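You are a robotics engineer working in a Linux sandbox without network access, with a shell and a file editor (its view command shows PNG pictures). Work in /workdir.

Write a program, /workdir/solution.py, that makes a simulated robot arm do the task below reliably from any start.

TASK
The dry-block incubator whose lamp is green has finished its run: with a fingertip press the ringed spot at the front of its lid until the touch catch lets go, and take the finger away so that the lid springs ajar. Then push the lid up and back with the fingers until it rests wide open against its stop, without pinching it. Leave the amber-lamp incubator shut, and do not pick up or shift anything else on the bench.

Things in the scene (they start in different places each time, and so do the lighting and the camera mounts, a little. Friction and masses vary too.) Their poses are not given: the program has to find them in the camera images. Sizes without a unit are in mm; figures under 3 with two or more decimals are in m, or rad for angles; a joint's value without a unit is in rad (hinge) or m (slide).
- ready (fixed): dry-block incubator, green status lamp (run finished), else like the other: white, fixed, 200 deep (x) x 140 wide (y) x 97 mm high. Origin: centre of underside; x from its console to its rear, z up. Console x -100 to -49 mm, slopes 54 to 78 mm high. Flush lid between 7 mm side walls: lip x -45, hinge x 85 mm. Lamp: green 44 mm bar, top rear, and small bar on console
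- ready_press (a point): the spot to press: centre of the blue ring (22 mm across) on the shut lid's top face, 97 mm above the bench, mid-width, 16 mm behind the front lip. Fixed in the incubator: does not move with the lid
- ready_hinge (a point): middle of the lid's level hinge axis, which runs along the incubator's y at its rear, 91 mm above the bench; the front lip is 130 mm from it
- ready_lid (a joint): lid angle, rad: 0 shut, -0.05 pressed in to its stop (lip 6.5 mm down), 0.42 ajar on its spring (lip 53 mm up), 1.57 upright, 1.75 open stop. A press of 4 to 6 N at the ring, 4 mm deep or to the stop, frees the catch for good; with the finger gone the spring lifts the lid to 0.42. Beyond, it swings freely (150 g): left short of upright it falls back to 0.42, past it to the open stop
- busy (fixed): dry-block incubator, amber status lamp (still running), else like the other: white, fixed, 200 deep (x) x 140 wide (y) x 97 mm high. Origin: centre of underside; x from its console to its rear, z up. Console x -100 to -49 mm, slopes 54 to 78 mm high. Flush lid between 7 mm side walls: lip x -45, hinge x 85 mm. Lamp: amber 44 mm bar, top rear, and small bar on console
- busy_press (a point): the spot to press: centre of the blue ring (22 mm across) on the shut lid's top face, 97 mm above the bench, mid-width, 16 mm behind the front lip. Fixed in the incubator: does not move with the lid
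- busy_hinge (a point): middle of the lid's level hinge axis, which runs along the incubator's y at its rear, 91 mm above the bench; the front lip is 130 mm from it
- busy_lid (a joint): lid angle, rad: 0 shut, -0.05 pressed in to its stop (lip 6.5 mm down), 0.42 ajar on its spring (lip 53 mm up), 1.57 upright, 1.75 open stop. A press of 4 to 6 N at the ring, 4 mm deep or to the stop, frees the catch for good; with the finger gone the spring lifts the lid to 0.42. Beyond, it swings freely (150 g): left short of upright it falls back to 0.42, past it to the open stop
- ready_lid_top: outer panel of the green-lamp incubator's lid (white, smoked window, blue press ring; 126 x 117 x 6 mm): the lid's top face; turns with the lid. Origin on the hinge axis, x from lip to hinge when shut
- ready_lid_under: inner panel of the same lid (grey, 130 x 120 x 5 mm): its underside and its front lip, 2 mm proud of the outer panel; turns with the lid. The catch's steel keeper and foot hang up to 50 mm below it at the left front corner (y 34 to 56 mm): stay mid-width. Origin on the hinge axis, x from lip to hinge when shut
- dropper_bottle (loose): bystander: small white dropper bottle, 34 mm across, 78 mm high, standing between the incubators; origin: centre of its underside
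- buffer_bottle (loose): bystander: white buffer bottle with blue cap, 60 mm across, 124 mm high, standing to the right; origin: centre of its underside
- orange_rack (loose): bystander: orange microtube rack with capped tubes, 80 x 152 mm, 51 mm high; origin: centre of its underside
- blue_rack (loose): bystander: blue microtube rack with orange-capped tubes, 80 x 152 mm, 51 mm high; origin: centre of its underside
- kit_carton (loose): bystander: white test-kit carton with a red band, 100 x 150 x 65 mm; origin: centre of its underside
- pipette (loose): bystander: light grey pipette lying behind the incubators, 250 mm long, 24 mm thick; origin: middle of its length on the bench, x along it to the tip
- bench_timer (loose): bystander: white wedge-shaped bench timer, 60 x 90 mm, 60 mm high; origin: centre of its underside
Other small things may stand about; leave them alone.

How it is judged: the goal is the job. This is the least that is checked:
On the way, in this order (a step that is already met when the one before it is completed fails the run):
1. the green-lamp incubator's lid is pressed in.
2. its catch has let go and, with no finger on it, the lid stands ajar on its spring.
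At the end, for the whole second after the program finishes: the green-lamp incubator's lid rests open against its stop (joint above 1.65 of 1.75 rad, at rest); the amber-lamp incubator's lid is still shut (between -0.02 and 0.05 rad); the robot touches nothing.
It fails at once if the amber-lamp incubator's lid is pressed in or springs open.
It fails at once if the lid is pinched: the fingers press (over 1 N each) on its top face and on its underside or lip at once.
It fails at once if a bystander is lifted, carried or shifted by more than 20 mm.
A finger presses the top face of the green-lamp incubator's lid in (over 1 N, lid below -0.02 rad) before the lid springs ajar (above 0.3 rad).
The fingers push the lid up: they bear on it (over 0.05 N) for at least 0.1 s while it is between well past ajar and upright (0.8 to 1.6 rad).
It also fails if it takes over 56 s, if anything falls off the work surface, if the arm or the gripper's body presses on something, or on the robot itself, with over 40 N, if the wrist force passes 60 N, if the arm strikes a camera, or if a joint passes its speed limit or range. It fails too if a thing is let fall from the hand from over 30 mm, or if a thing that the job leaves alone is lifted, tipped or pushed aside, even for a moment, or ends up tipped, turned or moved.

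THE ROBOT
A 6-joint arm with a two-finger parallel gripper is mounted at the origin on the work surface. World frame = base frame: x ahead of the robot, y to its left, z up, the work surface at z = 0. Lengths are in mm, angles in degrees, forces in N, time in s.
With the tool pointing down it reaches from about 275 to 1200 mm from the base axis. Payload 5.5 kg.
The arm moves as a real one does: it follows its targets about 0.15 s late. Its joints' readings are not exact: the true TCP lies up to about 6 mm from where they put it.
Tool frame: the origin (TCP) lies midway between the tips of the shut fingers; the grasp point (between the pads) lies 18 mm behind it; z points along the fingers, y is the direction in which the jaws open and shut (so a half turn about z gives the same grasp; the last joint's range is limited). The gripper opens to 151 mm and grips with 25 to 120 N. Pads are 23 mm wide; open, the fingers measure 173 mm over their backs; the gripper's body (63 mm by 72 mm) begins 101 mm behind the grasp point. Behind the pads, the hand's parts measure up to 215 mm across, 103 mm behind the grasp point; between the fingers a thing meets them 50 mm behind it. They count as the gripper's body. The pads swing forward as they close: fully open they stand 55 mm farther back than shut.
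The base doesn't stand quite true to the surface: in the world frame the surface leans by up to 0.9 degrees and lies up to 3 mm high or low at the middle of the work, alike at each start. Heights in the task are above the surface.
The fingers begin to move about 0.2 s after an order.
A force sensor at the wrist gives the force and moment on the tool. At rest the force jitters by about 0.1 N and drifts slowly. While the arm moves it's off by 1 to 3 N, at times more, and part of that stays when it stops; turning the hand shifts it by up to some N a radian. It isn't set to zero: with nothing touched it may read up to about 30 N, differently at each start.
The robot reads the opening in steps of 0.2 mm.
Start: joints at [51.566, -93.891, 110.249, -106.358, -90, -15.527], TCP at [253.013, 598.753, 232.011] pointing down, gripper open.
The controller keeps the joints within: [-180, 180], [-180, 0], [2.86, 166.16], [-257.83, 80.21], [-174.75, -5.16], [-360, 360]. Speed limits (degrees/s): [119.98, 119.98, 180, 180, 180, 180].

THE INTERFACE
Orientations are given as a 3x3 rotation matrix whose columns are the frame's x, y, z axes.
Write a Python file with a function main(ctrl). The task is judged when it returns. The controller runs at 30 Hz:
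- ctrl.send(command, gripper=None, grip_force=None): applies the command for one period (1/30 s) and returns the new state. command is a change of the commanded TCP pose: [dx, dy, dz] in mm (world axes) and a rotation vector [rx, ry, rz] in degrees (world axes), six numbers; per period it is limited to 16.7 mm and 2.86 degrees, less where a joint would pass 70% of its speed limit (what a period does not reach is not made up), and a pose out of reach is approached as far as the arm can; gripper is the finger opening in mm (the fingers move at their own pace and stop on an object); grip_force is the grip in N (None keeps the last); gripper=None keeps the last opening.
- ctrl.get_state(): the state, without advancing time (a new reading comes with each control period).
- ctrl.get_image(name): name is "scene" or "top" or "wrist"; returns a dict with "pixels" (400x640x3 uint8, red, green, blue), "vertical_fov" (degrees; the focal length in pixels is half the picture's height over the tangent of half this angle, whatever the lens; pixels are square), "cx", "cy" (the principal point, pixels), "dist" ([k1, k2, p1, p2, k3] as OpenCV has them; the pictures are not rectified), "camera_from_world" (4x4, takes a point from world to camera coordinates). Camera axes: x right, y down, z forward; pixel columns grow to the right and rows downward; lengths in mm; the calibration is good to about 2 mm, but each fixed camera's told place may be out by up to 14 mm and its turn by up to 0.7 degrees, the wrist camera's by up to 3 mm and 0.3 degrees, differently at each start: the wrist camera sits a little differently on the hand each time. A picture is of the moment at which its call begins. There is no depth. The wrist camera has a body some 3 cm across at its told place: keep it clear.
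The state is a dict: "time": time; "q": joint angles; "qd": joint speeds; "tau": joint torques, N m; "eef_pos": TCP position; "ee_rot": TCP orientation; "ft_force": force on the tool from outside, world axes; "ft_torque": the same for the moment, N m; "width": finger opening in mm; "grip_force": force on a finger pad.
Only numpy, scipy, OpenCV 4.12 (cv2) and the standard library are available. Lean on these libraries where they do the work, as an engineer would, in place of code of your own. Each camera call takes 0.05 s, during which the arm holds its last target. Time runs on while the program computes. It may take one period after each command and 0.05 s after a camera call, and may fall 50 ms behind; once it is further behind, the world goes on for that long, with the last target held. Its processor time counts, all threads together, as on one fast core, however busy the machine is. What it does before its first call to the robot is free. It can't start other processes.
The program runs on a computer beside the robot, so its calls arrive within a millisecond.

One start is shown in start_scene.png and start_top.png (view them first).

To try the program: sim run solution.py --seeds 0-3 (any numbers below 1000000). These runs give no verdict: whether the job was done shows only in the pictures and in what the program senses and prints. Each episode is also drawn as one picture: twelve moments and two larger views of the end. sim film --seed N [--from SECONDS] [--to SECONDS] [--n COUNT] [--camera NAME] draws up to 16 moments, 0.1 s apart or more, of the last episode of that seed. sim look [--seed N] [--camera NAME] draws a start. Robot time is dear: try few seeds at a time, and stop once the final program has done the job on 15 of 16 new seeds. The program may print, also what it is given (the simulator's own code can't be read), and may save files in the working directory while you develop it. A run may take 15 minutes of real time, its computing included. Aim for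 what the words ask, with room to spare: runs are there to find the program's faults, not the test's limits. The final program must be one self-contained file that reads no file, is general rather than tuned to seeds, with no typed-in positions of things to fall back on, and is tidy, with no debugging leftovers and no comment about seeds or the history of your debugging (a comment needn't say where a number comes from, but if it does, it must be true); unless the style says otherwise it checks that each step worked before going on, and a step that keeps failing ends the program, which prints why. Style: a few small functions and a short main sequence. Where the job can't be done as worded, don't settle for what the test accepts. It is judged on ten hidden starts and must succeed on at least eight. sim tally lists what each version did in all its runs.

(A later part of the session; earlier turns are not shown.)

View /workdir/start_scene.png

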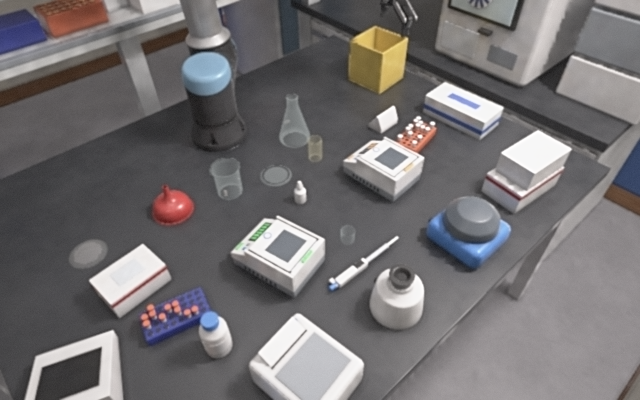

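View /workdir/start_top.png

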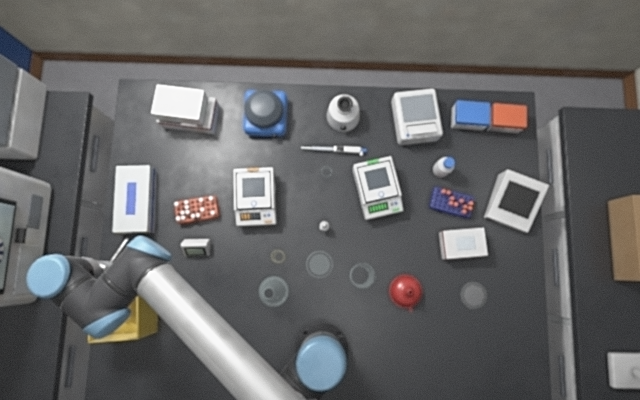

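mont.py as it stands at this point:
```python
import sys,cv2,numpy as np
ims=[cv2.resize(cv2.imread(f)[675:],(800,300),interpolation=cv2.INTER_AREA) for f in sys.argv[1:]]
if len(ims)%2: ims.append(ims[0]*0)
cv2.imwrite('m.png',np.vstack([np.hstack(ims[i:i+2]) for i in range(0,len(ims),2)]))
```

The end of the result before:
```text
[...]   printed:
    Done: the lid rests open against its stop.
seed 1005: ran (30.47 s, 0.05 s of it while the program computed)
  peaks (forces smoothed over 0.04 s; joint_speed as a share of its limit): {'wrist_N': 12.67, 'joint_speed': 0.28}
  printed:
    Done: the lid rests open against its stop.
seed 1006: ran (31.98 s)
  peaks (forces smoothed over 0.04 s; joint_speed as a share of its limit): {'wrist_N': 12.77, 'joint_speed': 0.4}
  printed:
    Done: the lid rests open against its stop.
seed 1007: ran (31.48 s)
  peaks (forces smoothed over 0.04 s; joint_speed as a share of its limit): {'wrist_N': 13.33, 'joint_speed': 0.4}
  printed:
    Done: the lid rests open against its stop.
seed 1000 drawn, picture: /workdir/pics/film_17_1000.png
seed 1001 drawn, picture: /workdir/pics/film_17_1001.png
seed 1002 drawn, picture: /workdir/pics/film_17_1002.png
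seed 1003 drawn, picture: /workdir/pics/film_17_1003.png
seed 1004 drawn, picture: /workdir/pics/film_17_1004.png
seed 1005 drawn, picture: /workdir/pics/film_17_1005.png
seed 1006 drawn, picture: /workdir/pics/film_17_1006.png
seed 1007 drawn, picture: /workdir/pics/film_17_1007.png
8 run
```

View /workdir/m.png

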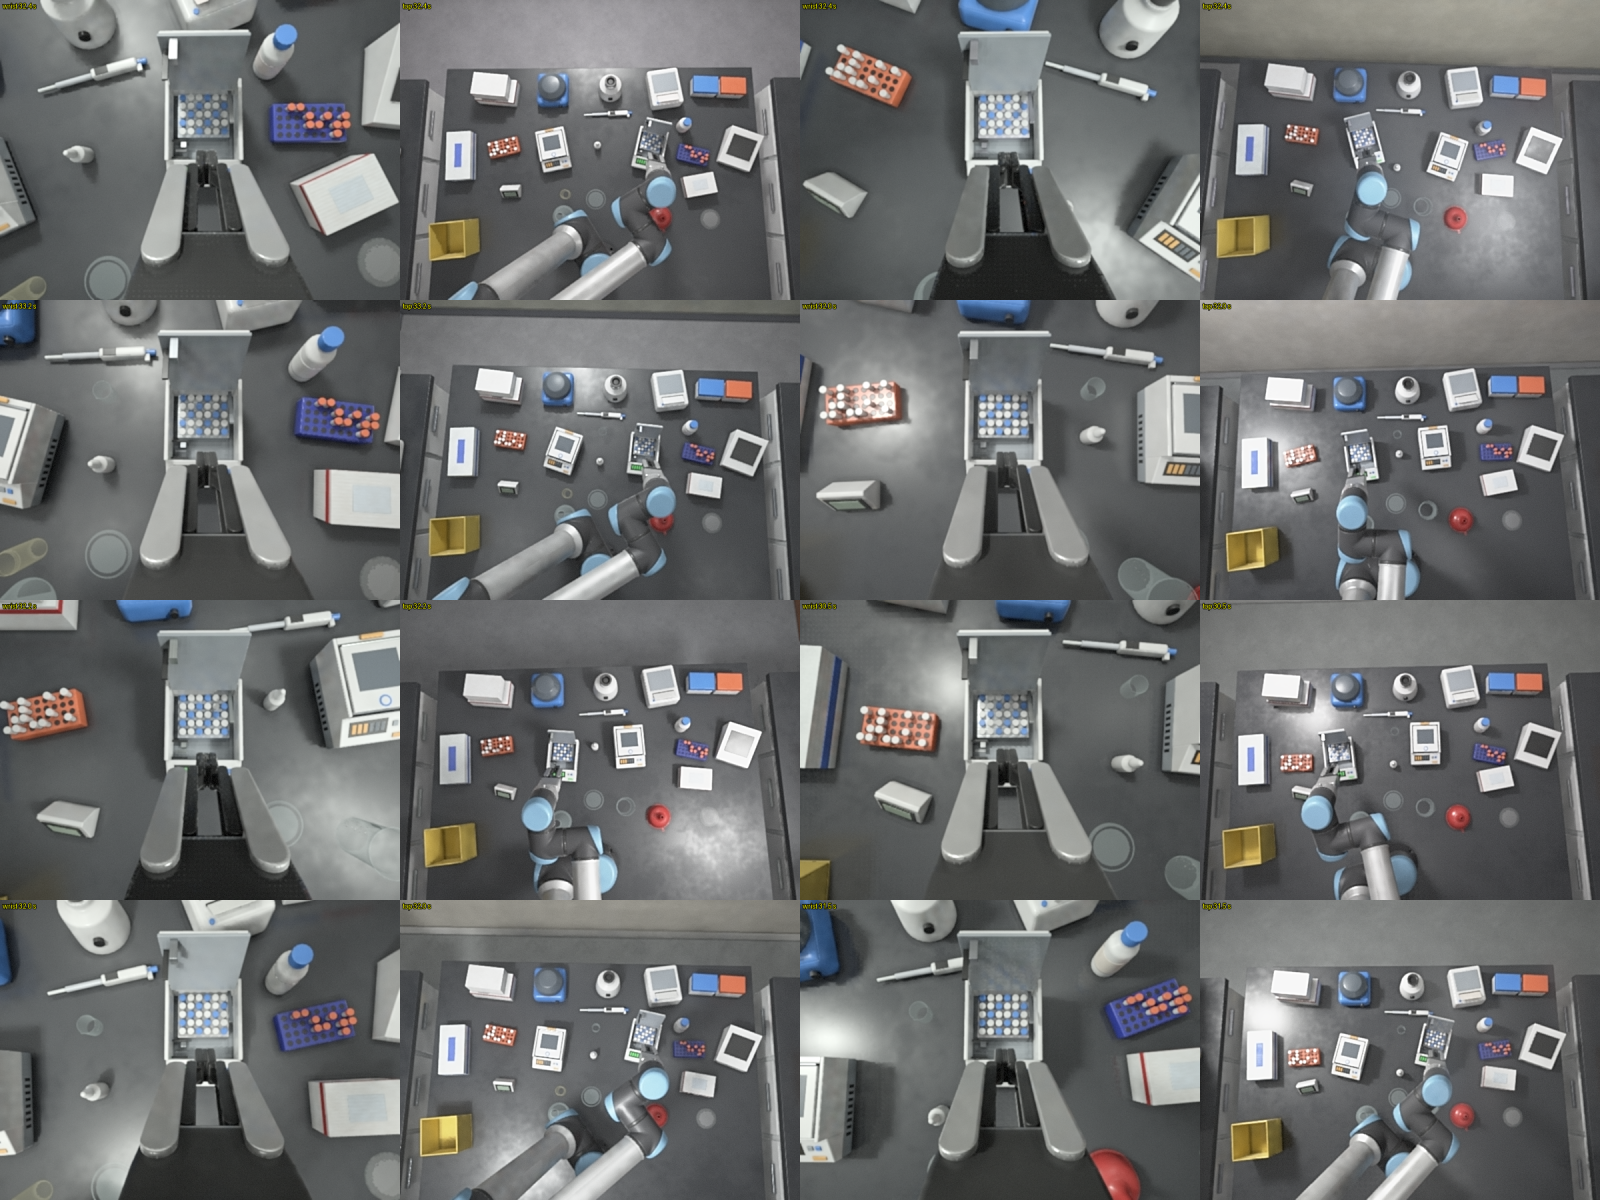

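```bash
cd /workdir; sim run solution.py --seeds 1008-1015 | grep -v drawn; python3 mont.py pics/film_*_100[89].png pics/film_*_101[0-5].png; sim tally; cat solution.py
```

View /workdir/m.png

```text
seed 1008: ran (32.83 s, 0.05 s of it while the program computed)
  peaks (forces smoothed over 0.04 s; joint_speed as a share of its limit): {'wrist_N': 12.8, 'joint_speed': 0.37}
  printed:
    Done: the lid rests open against its stop.
seed 1009: ran (32.27 s, 0.05 s of it while the program computed)
  peaks (forces smoothed over 0.04 s; joint_speed as a share of its limit): {'wrist_N': 13.22, 'joint_speed': 0.28}
  printed:
    Done: the lid rests open against its stop.
seed 1010: ran (32.52 s)
  peaks (forces smoothed over 0.04 s; joint_speed as a share of its limit): {'wrist_N': 12.49, 'joint_speed': 0.39}
  printed:
    Done: the lid rests open against its stop.
seed 1011: ran (32.8 s, 0.05 s of it while the program computed)
  peaks (forces smoothed over 0.04 s; joint_speed as a share of its limit): {'wrist_N': 12.19, 'joint_speed': 0.42}
  printed:
    Done: the lid rests open against its stop.
seed 1012: ran (31.93 s, 0.05 s of it while the program computed)
  peaks (forces smoothed over 0.04 s; joint_speed as a share of its limit): {'wrist_N': 13.22, 'joint_speed': 0.28}
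  printed:
    Done: the lid rests open against its stop.
seed 1013: ran (31.58 s)
  peaks (forces smoothed over 0.04 s; joint_speed as a share of its limit): {'wrist_N': 13.72, 'joint_speed': 0.3}
  printed:
    Done: the lid rests open against its stop.
seed 1014: ran (33.8 s, 0.05 s of it while the program computed)
  peaks (forces smoothed over 0.04 s; joint_speed as a share of its limit): {'wrist_N': 11.94, 'joint_speed': 0.42}
  printed:
    Done: the lid rests open against its stop.
seed 1015: ran (32.6 s, 0.05 s of it while the program computed)
  peaks (forces smoothed over 0.04 s; joint_speed as a share of its limit): {'wrist_N': 13.28, 'joint_speed': 0.45}
  printed:
    Done: the lid rests open against its stop.
8 run
version 1, probe.py: 1 runs, on seeds 1; peak wrist force 1 N, highest fall 0 mm, largest shift of a thing to be left alone 0 mm
version 2, probe.py: 2 runs, on seeds 1,4; peak wrist force 1 N, highest fall 0 mm, largest shift of a thing to be left alone 15 mm
version 3, dev.py: 1 runs, on seeds 13; peak wrist force 22 N, highest fall 0 mm, largest shift of a thing to be left alone 23 mm
version 4, dev.py: 1 runs, on seeds 13; peak wrist force 14 N, highest fall 0 mm, largest shift of a thing to be left alone 18 mm
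version 5, dev.py: 4 runs, on seeds 31,44,46,92; peak wrist force 13 N, highest fall 0 mm, largest shift of a thing to be left alone 26 mm
version 6, solution.py as it stands: 16 runs, on seeds 1000-1015; peak wrist force 14 N, highest fall 0 mm, largest shift of a thing to be left alone 30 mm
"""Open the green-lamp incubator: press its touch catch, then push the lid wide open.

Lengths are in mm, angles in rad, forces in N; poses are 4x4 matrices. The "hinge"
frame lies in the middle of the lid's hinge axis, x to the incubator's rear, z up.
"""
import cv2
import numpy as np
from scipy.spatial.transform import Rotation

RATE = 30
ATTEMPTS = 2

# The incubator, in the hinge frame with the lid shut.
HINGE_HEIGHT = 91.0
RING = np.array([-114.0, 0.0, 6.0])
LAMP = np.array([8.0, 0.0, 6.0])
LIP = np.array([-130.0, 0.0, -5.0])        # lower edge of the lid's front lip
FACE = np.array([-126.0, -55.0, 6.0])      # corner of the patch of lid that is matched
PRESS_TRAVEL = 5.7                         # how far the ring sinks to its stop
AJAR, OPEN = 0.42, 1.75

# The hand.
PAD_HALF_WIDTH = 11.5
TILT = np.radians(25)      # forward lean for the push; more folds the arm onto its base
HOOK_DEPTH = 20.0          # how far the fingertips reach past the lip
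ENTRY = 0.31               # the fingers go in where the lip would be at this lid angle
PAST_UPRIGHT = 1.65

PRESS_FORCE, STOP_FORCE, BUMP_FORCE = 9.0, 2.5, 15.0
MIN_MATCH = 0.7


class StepFailed(Exception):
    pass


def pose(position=(0, 0, 0), yaw=0.0, pitch=0.0, roll=0.0):
    matrix = np.eye(4)
    matrix[:3, :3] = Rotation.from_euler("ZYX", [yaw, pitch, roll]).as_matrix()
    matrix[:3, 3] = position
    return matrix


def apply(frame, point):
    return frame[:3, :3] @ point + frame[:3, 3]


# ---- Seeing ----

def take_picture(ctrl, camera):
    """Return the undistorted picture and its 3x4 projection matrix."""
    image = ctrl.get_image(camera)
    pixels = np.asarray(image["pixels"], np.uint8)
    focal = len(pixels) / 2 / np.tan(np.radians(image["vertical_fov"]) / 2)
    k = np.array([[focal, 0, image["cx"]], [0, focal, image["cy"]], [0, 0, 1]])
    return (cv2.undistort(pixels, k, np.asarray(image["dist"], float)),
            k @ np.asarray(image["camera_from_world"])[:3])


def green_spots(picture, height):
    """World positions of the green patches in a picture, taken to lie at this height."""
    pixels, projection = picture
    red, green, blue = cv2.split(pixels.astype(np.int16))
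    mask = (green - np.maximum(red, blue) > 20).astype(np.uint8)
    _, _, stats, centres = cv2.connectedComponentsWithStats(mask)
    to_plane = np.linalg.inv((projection @ pose((0, 0, height)))[:, [0, 1, 3]])
    spots = [to_plane @ (*centre, 1) for centre in centres[1:][stats[1:, cv2.CC_STAT_AREA] >= 12]]
    return [np.array([x / w, y / w, height]) for x, y, w in spots]


def draw_lid():
    """The lid's top face in red light at 1 mm per pixel: white, with dark window and ring."""
    y, x = np.mgrid[:111, :121] + FACE[1::-1, None, None]
    window = (abs(x + 55) <= 36) & (abs(y) <= 41)
    ring = abs(np.hypot(x - RING[0], y) - 9.5) <= 1.5
    return cv2.GaussianBlur(np.float32(~(window | ring)), (0, 0), 1.5)


LID_TEMPLATE = draw_lid()


def match_lid(picture, lid, margin):
    """Seek the lid's face within `margin` of the pose `lid`; return the score and its pose."""
    pixels, projection = picture
    corner = lid @ pose(FACE - (margin, margin, 0))
    size = tuple(n + 2 * margin for n in LID_TEMPLATE.shape[::-1])
    patch = cv2.warpPerspective(pixels, (projection @ corner)[:, [0, 1, 3]], size,
                                flags=cv2.INTER_LINEAR | cv2.WARP_INVERSE_MAP)
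    scores = cv2.matchTemplate(np.float32(patch[..., 0]), LID_TEMPLATE, cv2.TM_CCOEFF_NORMED)
    _, score, _, (x, y) = cv2.minMaxLoc(scores)
    return score, lid @ pose((x - margin, y - margin, 0))


def best_lid(picture, guesses, margin):
    return max((match_lid(picture, guess, margin) for guess in guesses),
               key=lambda match: match[0], default=(0.0, None))


def lamp_visible(picture, hinge):
    lamp = apply(hinge, LAMP)
    return any(np.linalg.norm(spot - lamp) < 15 for spot in green_spots(picture, lamp[2]))


def lid_angle(picture, hinge):
    """The angle of a shut or ajar lid; None if its top face is not in sight."""
    angles = np.arange(-0.06, 0.7, 0.03)
    scores = [match_lid(picture, hinge @ pose(pitch=angle), 3)[0] for angle in angles]
    return angles[np.argmax(scores)] if max(scores) > MIN_MATCH else None


# ---- Moving ----

def tool_pose(ctrl):
    state = ctrl.get_state()
    matrix = pose(state["eef_pos"])
    matrix[:3, :3] = state["ee_rot"]
    return matrix


def difference(start, end):
    """The command (mm and degrees) that leads from one pose to another."""
    turn = Rotation.from_matrix(end[:3, :3] @ start[:3, :3].T)
    return np.r_[end[:3, 3] - start[:3, 3], turn.as_rotvec(degrees=True)]


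def settle(ctrl):
    """Let the arm catch up with its target; return the force it then reads."""
    forces = [ctrl.send(np.zeros(6))["ft_force"] for _ in range(12)]
    return np.mean(forces[-4:], axis=0)


def ease(seconds):
    return (1 - np.cos(np.linspace(0, np.pi, int(seconds * RATE) + 1))) / 2


def follow(ctrl, commands, goal):
    """Send the commands with the fingers shut; back off and give up on a bump."""
    rest = np.array(ctrl.get_state()["ft_force"])
    for sent, command in enumerate(commands, 1):
        if np.linalg.norm(ctrl.send(command, gripper=0)["ft_force"] - rest) > BUMP_FORCE:
            for undone in commands[:sent][::-1][:RATE // 2]:
                ctrl.send(-undone)
            raise StepFailed("the hand met something in its way")
    settle(ctrl)
    if np.abs(difference(tool_pose(ctrl), goal)).max() > 3:
        raise StepFailed("the arm did not reach its target")


def move(ctrl, goal, speed=150.0):
    step = difference(tool_pose(ctrl), goal)
    seconds = 0.4 + max(np.linalg.norm(step[:3]) / speed, np.linalg.norm(step[3:]) / 35)
    follow(ctrl, np.outer(np.diff(ease(seconds)), step), goal)


def feel(ctrl, direction, force, reach, speed):
    """Creep along `direction` until `force` pushes back, then ease off; return where that was."""
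    rest, felt, travelled = settle(ctrl), 0.0, 0.0
    while felt < force:
        if travelled > reach:
            raise StepFailed("the fingers did not meet the lid where it should be")
        step = (speed if felt < 1.5 else 2.5) / RATE
        state = ctrl.send(np.r_[step * direction, 0, 0, 0])
        felt = (rest - state["ft_force"]) @ direction
        travelled += step
    for _ in range(8):
        ctrl.send(np.r_[-0.5 * direction, 0, 0, 0])
    settle(ctrl)
    return np.array(state["eef_pos"])


def over_ring(hinge, height, forward=0.0):
    """The hand pointing down above the ring, its camera to the incubator's rear."""
    return hinge @ pose(RING + (forward, 0, height), roll=np.pi)


def under_lid(hinge, angle, back=0.0):
    """The leaning hand bearing the lid at `angle`, or drawn `back` along its fingers.

    A low lid rests with its lip on the fingers' sides; once it is steeper than the
    fingers, their tips push on its underside.
    """
    lip = apply(pose(pitch=angle), LIP)
    tip_edge = lip + apply(pose(pitch=max(angle, np.pi / 2 - TILT)), (HOOK_DEPTH, 0, 0))
    return hinge @ pose(tip_edge, pitch=-TILT, roll=np.pi) @ pose((-PAD_HALF_WIDTH, 0, -back))


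# ---- The steps ----

def find_incubator(ctrl):
    """Rough hinge pose from a fixed camera: the lid that has a green lamp behind it."""
    for camera in ("top", "scene"):
        picture = take_picture(ctrl, camera)
        guesses = [pose(spot, yaw) @ pose(-LAMP)
                   for spot in green_spots(picture, HINGE_HEIGHT + LAMP[2])
                   for yaw in np.radians(np.arange(-60, 61, 4))]
        score, hinge = best_lid(picture, guesses, 6)
        if score > MIN_MATCH:
            return hinge
    raise StepFailed("found no incubator with a green lamp")


def locate_lid(ctrl, hinge):
    """Refine the hinge pose with the wrist camera, which ends up right above the window."""
    for height, forward, margin, turn in ((150, 0, 45, 12), (100, -25, 12, 3)):
        move(ctrl, over_ring(hinge, height, forward), speed=250)
        picture = take_picture(ctrl, "wrist")
        guesses = [hinge @ pose(yaw=yaw) for yaw in np.radians(np.linspace(-turn, turn, 13))]
        score, hinge = best_lid(picture, guesses, margin)
        if score < MIN_MATCH or not lamp_visible(picture, hinge):
            raise StepFailed("the wrist camera does not see a shut lid with a green lamp")
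    return hinge


def release_catch(ctrl, hinge):
    """Press the ring and let the lid spring ajar; return the hinge pose at its felt height."""
    for attempt in range(ATTEMPTS):
        move(ctrl, over_ring(hinge, 60))
        move(ctrl, over_ring(hinge, 18))
        bottom = feel(ctrl, -hinge[:3, 2], PRESS_FORCE + 4 * attempt, reach=42, speed=8)
        hinge = pose((0, 0, bottom[2] + PRESS_TRAVEL - apply(hinge, RING)[2])) @ hinge
        move(ctrl, over_ring(hinge, 80), speed=80)
        move(ctrl, under_lid(hinge, ENTRY, back=85))
        angle = lid_angle(take_picture(ctrl, "wrist"), hinge)
        if angle is None:
            raise StepFailed("lost sight of the lid after the press")
        if abs(angle - AJAR) < 0.12:
            return hinge
        if angle > 0.12:
            raise StepFailed(f"the lid stands at {angle:.2f} rad, neither shut nor ajar")
    raise StepFailed("the catch does not let go")


def push_open(ctrl, hinge):
    """Swing the lid past upright, follow it to its stop and take the hand away."""
    arc = [under_lid(hinge, ENTRY + part * (PAST_UPRIGHT - ENTRY)) for part in ease(4.0)]
    for _ in range(ATTEMPTS):
        move(ctrl, under_lid(hinge, ENTRY, back=85))
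        move(ctrl, arc[0], speed=80)
        follow(ctrl, [difference(*pair) for pair in zip(arc, arc[1:])], arc[-1])
        feel(ctrl, (hinge @ pose(pitch=OPEN))[:3, 2], STOP_FORCE, reach=25, speed=3)
        move(ctrl, under_lid(hinge, PAST_UPRIGHT, back=40), speed=80)
        move(ctrl, hinge @ pose((-140, 0, 150), pitch=-TILT, roll=np.pi))
        picture = take_picture(ctrl, "wrist")
        # An open lid turns its top face away and hides the lamp.
        if lid_angle(picture, hinge) is None and not lamp_visible(picture, hinge):
            return
    raise StepFailed("the lid does not stay open")


def main(ctrl):
    try:
        hinge = find_incubator(ctrl)
        hinge = locate_lid(ctrl, hinge)
        hinge = release_catch(ctrl, hinge)
        push_open(ctrl, hinge)
        print("Done: the lid rests open against its stop.")
    except StepFailed as failure:
        print(f"Stopped: {failure}.")
```

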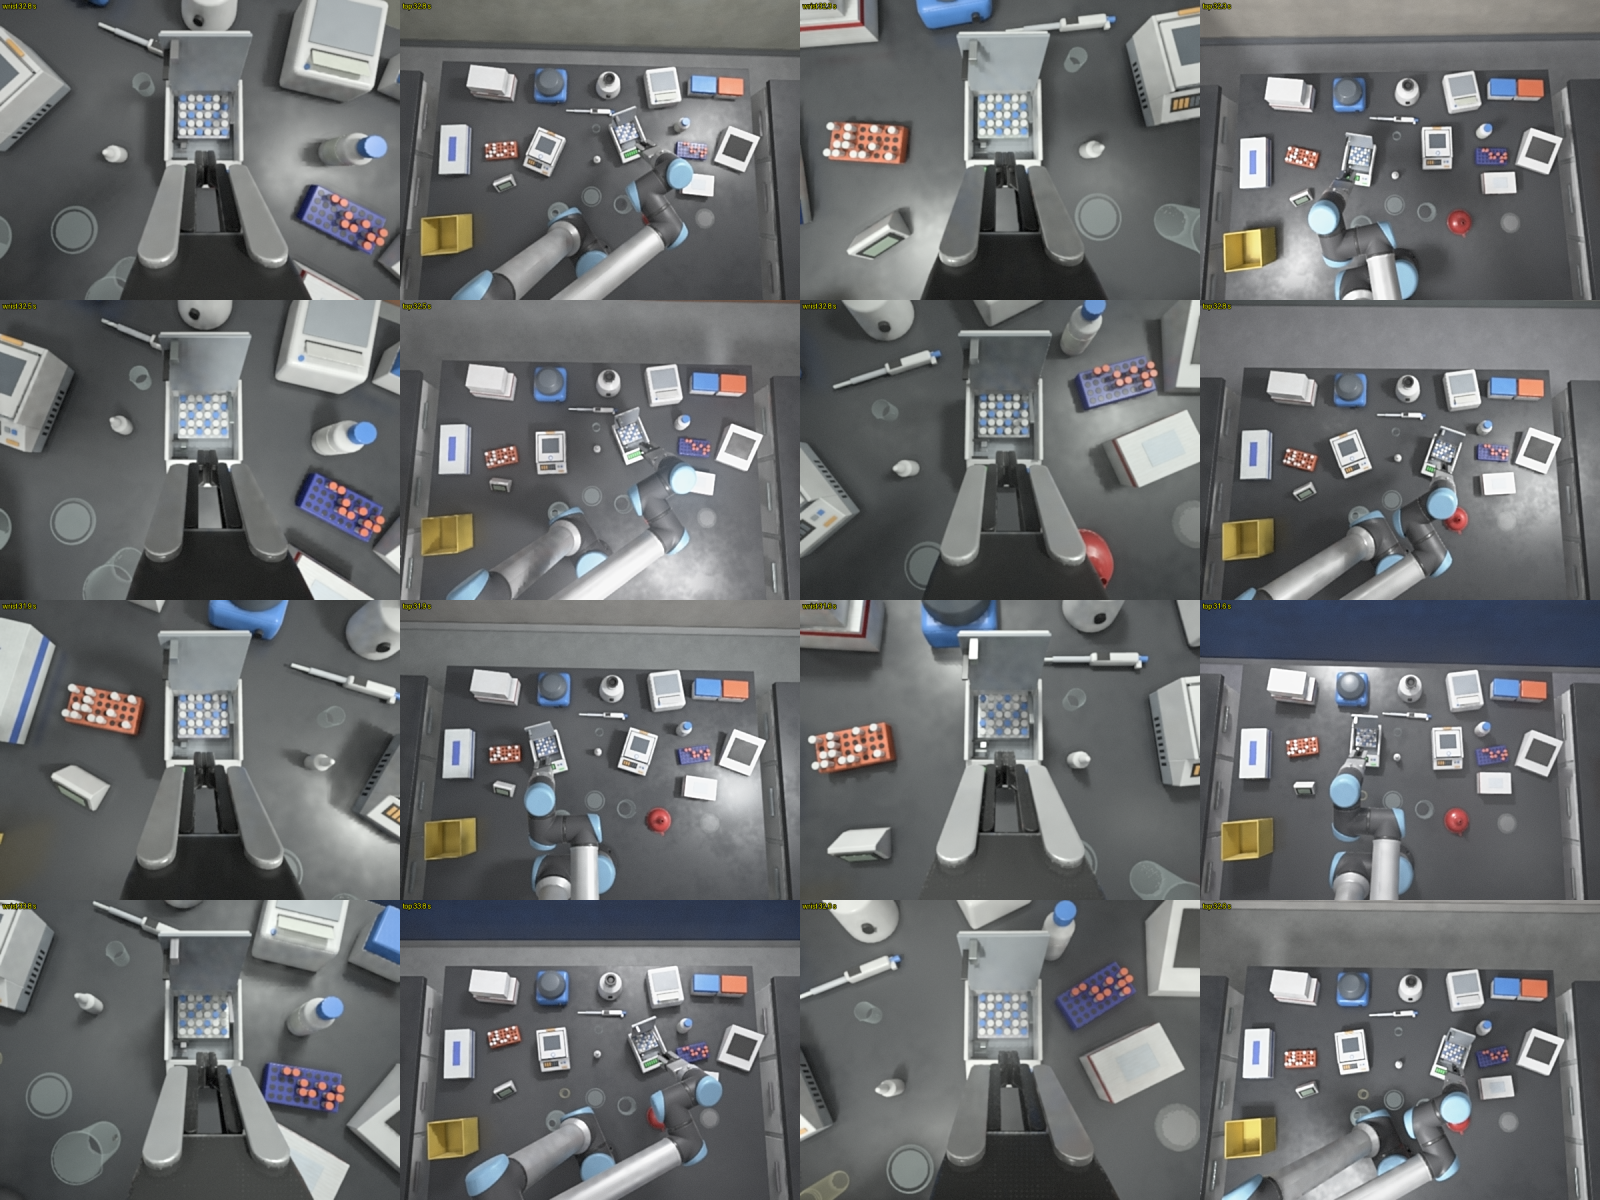

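```bash
cd /workdir; sim tally solution.py; for s in 1000 1001 1014 13; do sim film --seed $s --from 0 --to 29 --n 2 --camera top;  sim film --seed $s --from 0 --to 29 --n 2 --camera scene; done; python3 -c "
import cv2,glob
for f in sorted(glob.glob('pics/part*')): print(f,cv2.imread(f).shape)"
```

```text
version 1, probe.py: 1 runs, on seeds 1; peak wrist force 1 N, highest fall 0 mm, largest shift of a thing to be left alone 0 mm
version 2, probe.py: 2 runs, on seeds 1,4; peak wrist force 1 N, highest fall 0 mm, largest shift of a thing to be left alone 15 mm
version 3, dev.py: 1 runs, on seeds 13; peak wrist force 22 N, highest fall 0 mm, largest shift of a thing to be left alone 23 mm
version 4, dev.py: 1 runs, on seeds 13; peak wrist force 14 N, highest fall 0 mm, largest shift of a thing to be left alone 18 mm
version 5, dev.py: 4 runs, on seeds 31,44,46,92; peak wrist force 13 N, highest fall 0 mm, largest shift of a thing to be left alone 26 mm
version 6, solution.py as it stands: 16 runs, on seeds 1000-1015; peak wrist force 14 N, highest fall 0 mm, largest shift of a thing to be left alone 30 mm
picture: /workdir/pics/part_2_1000.png
picture: /workdir/pics/part_3_1000.png
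picture: /workdir/pics/part_4_1001.png
picture: /workdir/pics/part_5_1001.png
picture: /workdir/pics/part_6_1014.png
picture: /workdir/pics/part_7_1014.png
picture: /workdir/pics/part_8_13.png
picture: /workdir/pics/part_9_13.png
pics/part_0_13.png (900, 1200, 3)
pics/part_1_13.png (900, 1200, 3)
pics/part_2_1000.png (450, 1200, 3)
pics/part_3_1000.png (450, 1200, 3)
pics/part_4_1001.png (450, 1200, 3)
pics/part_5_1001.png (450, 1200, 3)
pics/part_6_1014.png (450, 1200, 3)
pics/part_7_1014.png (450, 1200, 3)
pics/part_8_13.png (450, 1200, 3)
pics/part_9_13.png (450, 1200, 3)
```

```bash
cd /workdir; python3 -c "
import cv2,numpy as np
R=[]
for f in ['3_1000','7_1014','9_13','8_13']:
    i=cv2.imread(f'pics/part_{f}.png');R.append(np.hstack([i,cv2.convertScaleAbs(cv2.absdiff(i[:,:600],i[:,600:]),alpha=3)]))
cv2.imwrite('m.png',np.vstack(R))"
```

View /workdir/m.png

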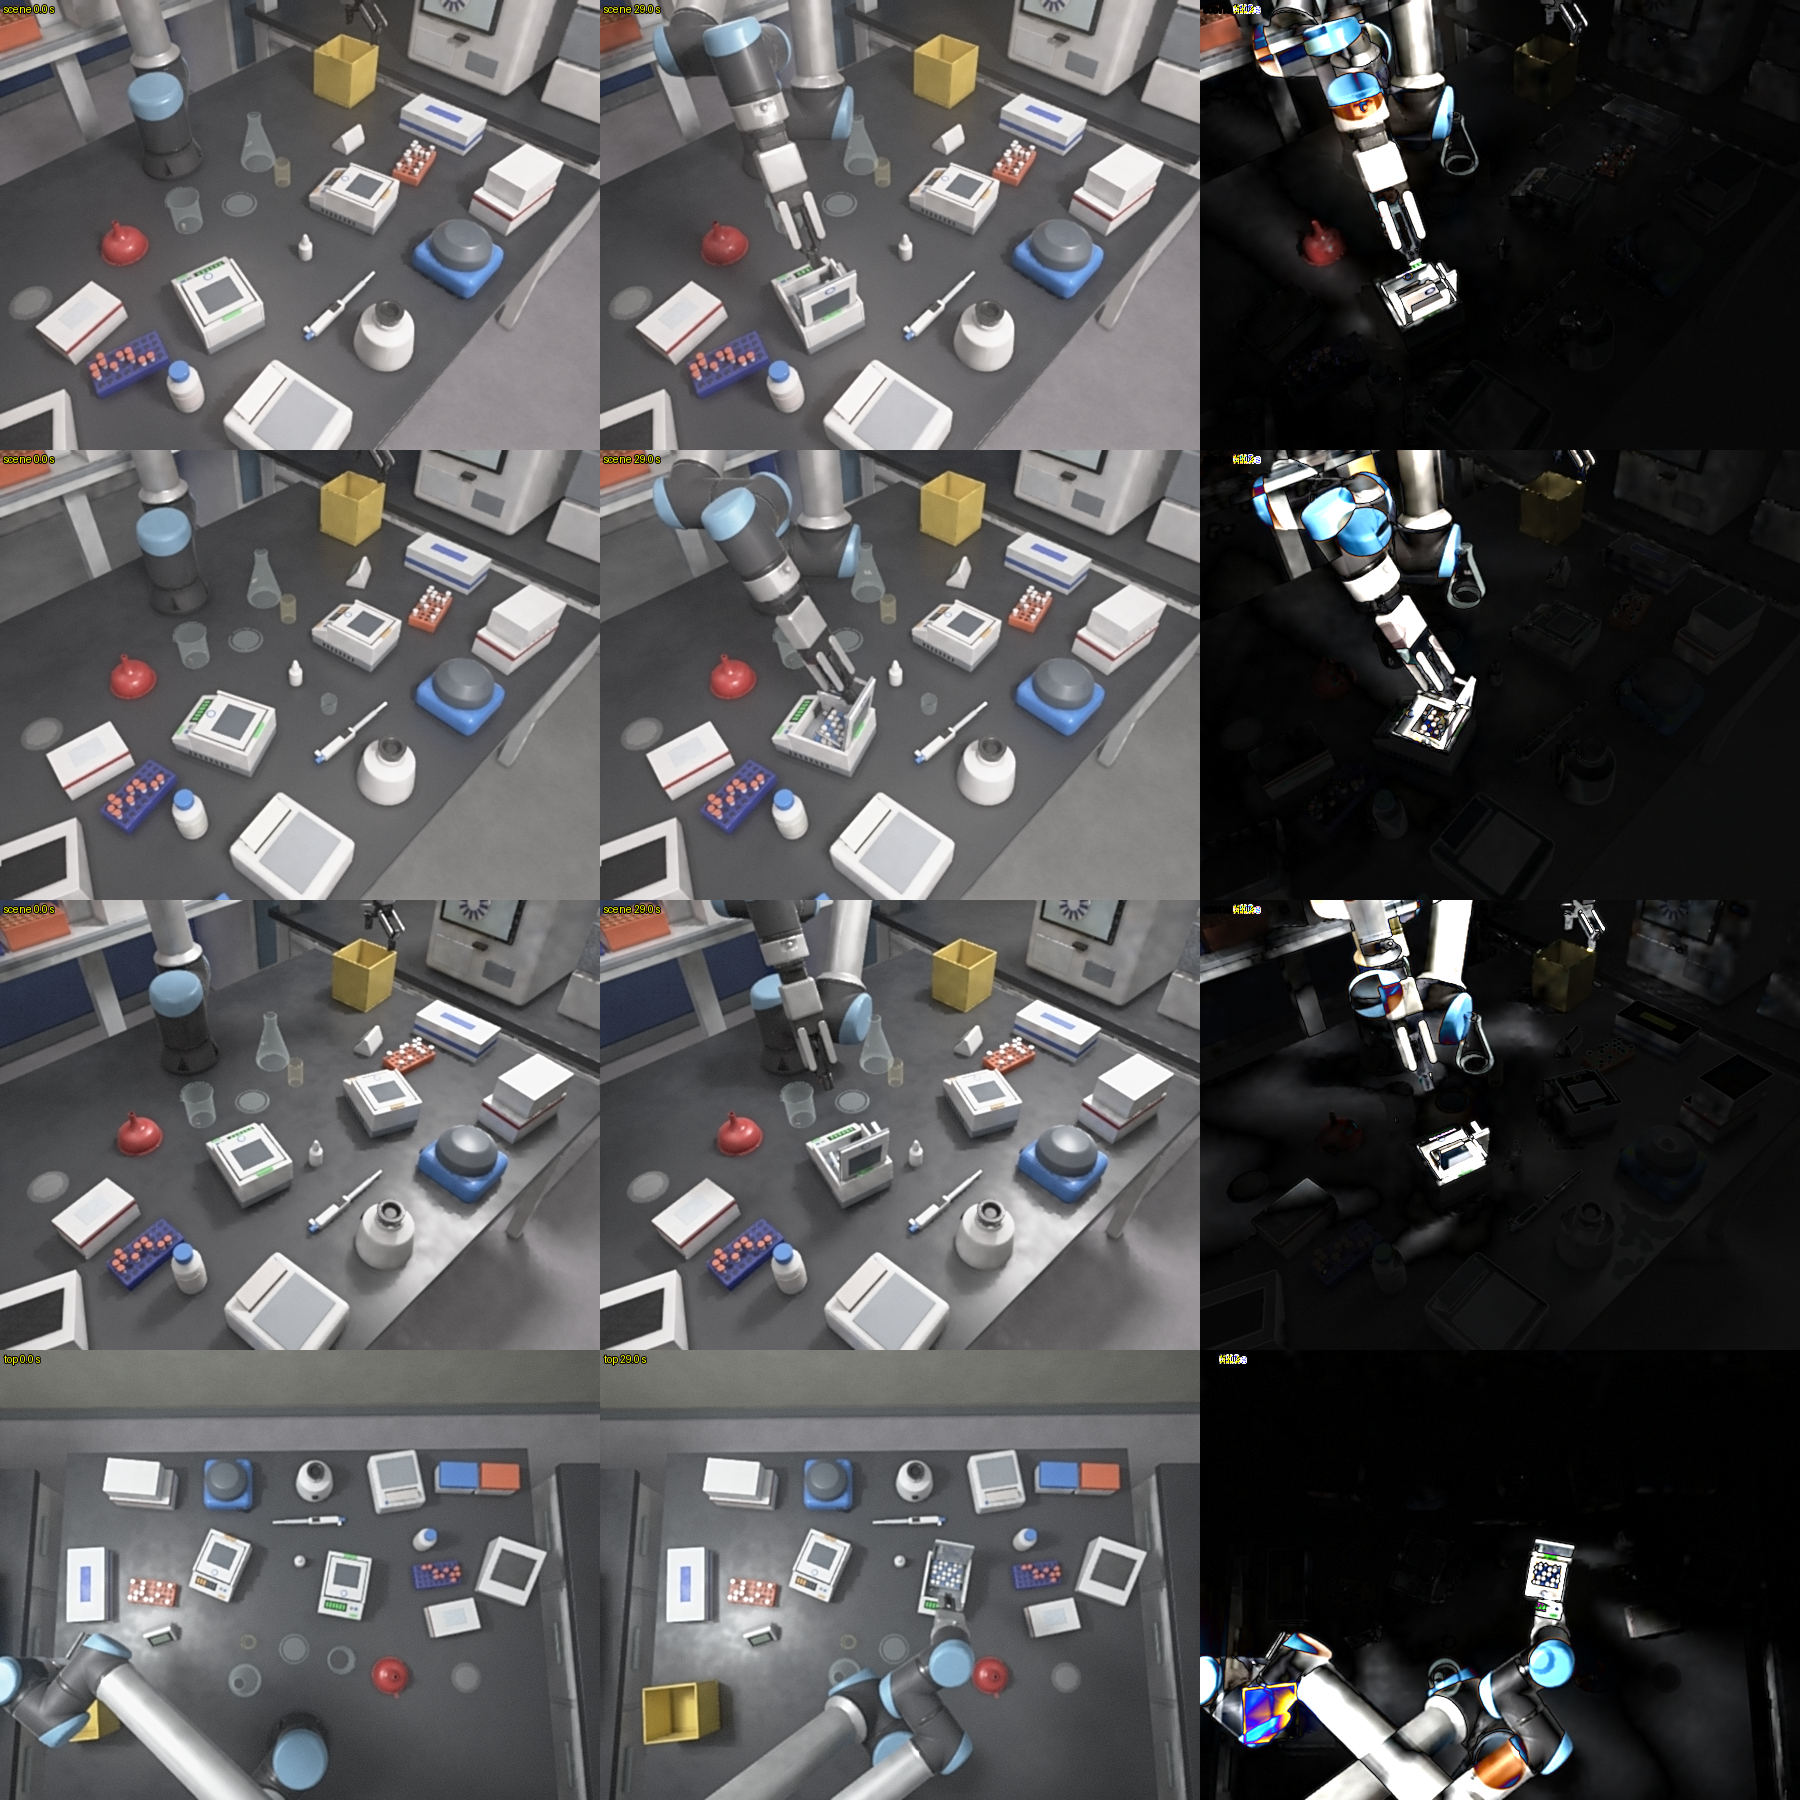

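```bash
cd /workdir; sim film --seed 92 --from 2.0 --to 3.5 --n 16 --camera top; sim film --seed 92 --from 2.0 --to 3.5 --n 16 --camera scene; python3 -c "
import pickle,numpy as np
np.set_printoptions(precision=2,suppress=True,linewidth=150)
L=pickle.load(open('d/log_002.pkl','rb'))
for s in L['s'][45:130:2]: print(round(s['time'],2),s['q'][:3],s['tau'][:3])"
python3 - <<'E'
import cv2,numpy as np
fs=open('/workdir/looks.txt').read().split()
T=[cv2.resize(cv2.imread(f)[245:345,245:345],None,fx=2,fy=2,interpolation=cv2.INTER_CUBIC) for f in fs[:48]]
cv2.imwrite('/workdir/m.png',np.vstack([np.hstack(T[i:i+8]) for i in range(0,48,8)]))
E
```

View /workdir/m.png

View /workdir/pics/part_11_92.png

```text
picture: /workdir/pics/part_10_92.png
picture: /workdir/pics/part_11_92.png
1.63 [  24.45 -114.56  124.76] [ -5.76  -4.34 -48.76]
1.7 [  21.44 -116.    125.49] [ -5.8   -1.48 -48.92]
1.77 [  18.28 -117.39  126.16] [ -5.5    1.23 -49.11]
1.83 [  14.98 -118.69  126.75] [ -5.12   3.75 -49.3 ]
1.9 [  11.56 -119.89  127.27] [ -4.53   6.07 -49.48]
1.97 [   8.05 -120.97  127.71] [ -3.7    8.09 -49.53]
2.03 [   4.48 -121.91  128.08] [ -2.85   9.81 -49.46]
2.1 [   0.9  -122.69  128.37] [ -1.85  11.11 -49.51]
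2.17 [  -2.66 -123.32  128.59] [ -0.69  11.99 -49.56]
2.23 [  -6.17 -123.77  128.73] [  0.25  12.64 -49.56]
2.3 [  -9.57 -124.04  128.79] [  1.29  12.78 -49.48]
2.37 [ -12.84 -124.15  128.8 ] [  2.16  11.74 -49.49]
2.43 [ -15.95 -124.11  128.74] [  2.82  12.06 -49.39]
2.5 [ -18.88 -123.91  128.62] [  3.49  11.   -49.33]
2.57 [ -21.61 -123.59  128.45] [  3.89   9.88 -49.22]
2.63 [ -24.14 -123.16  128.24] [  4.11   8.5  -49.11]
2.7 [ -26.45 -122.64  127.98] [  4.24   7.04 -49.02]
2.77 [ -28.56 -122.05  127.7 ] [  4.33   5.42 -48.93]
2.83 [ -30.46 -121.42  127.39] [  4.3    3.93 -48.86]
2.9 [ -32.17 -120.75  127.07] [  4.18   2.21 -48.69]
2.97 [ -33.69 -120.08  126.73] [  4.04   0.73 -48.59]
3.03 [ -35.03 -119.42  126.4 ] [  3.98  -0.78 -48.45]
3.1 [ -36.21 -118.79  126.08] [  3.89  -2.2  -48.39]
3.17 [ -37.24 -118.19  125.77] [  3.74  -3.52 -48.16]
3.23 [ -38.11 -117.64  125.48] [  3.68  -4.61 -48.17]
3.3 [ -38.85 -117.15  125.22] [  3.64  -5.71 -48.1 ]
3.37 [ -39.45 -116.73  124.99] [  3.59  -6.51 -47.98]
3.43 [ -39.93 -116.39  124.8 ] [  3.47  -7.36 -47.98]
3.5 [ -40.28 -116.12  124.66] [  3.51  -7.88 -47.88]
3.57 [ -40.52 -115.94  124.56] [  3.51  -8.19 -47.91]
3.63 [ -40.65 -115.84  124.5 ] [  2.36  -7.21 -48.08]
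3.7 [ -40.7  -115.81  124.48] [  1.02  -5.57 -48.22]
3.77 [ -40.72 -115.79  124.47] [  0.42  -5.49 -48.48]
3.83 [ -40.73 -115.78  124.47] [  0.26  -5.1  -48.44]
3.9 [ -40.73 -115.78  124.47] [  0.1   -5.09 -48.49]
4.02 [ -40.74 -115.78  124.47] [  0.03  -4.88 -48.54]
4.08 [ -40.74 -115.77  124.47] [ -0.57  -1.8  -47.1 ]
4.15 [ -40.75 -115.67  124.55] [ -1.07   1.58 -45.76]
4.22 [ -40.77 -115.43  124.74] [ -1.12   1.87 -45.44]
4.28 [ -40.81 -115.02  125.06] [ -0.92   0.14 -45.98]
4.35 [ -40.87 -114.47  125.48] [ -0.53  -2.83 -47.05]
4.42 [ -40.93 -113.82  125.94] [  0.06  -6.72 -48.  ]
4.48 [ -40.99 -113.15  126.38] [  0.59 -10.89 -48.99]
```

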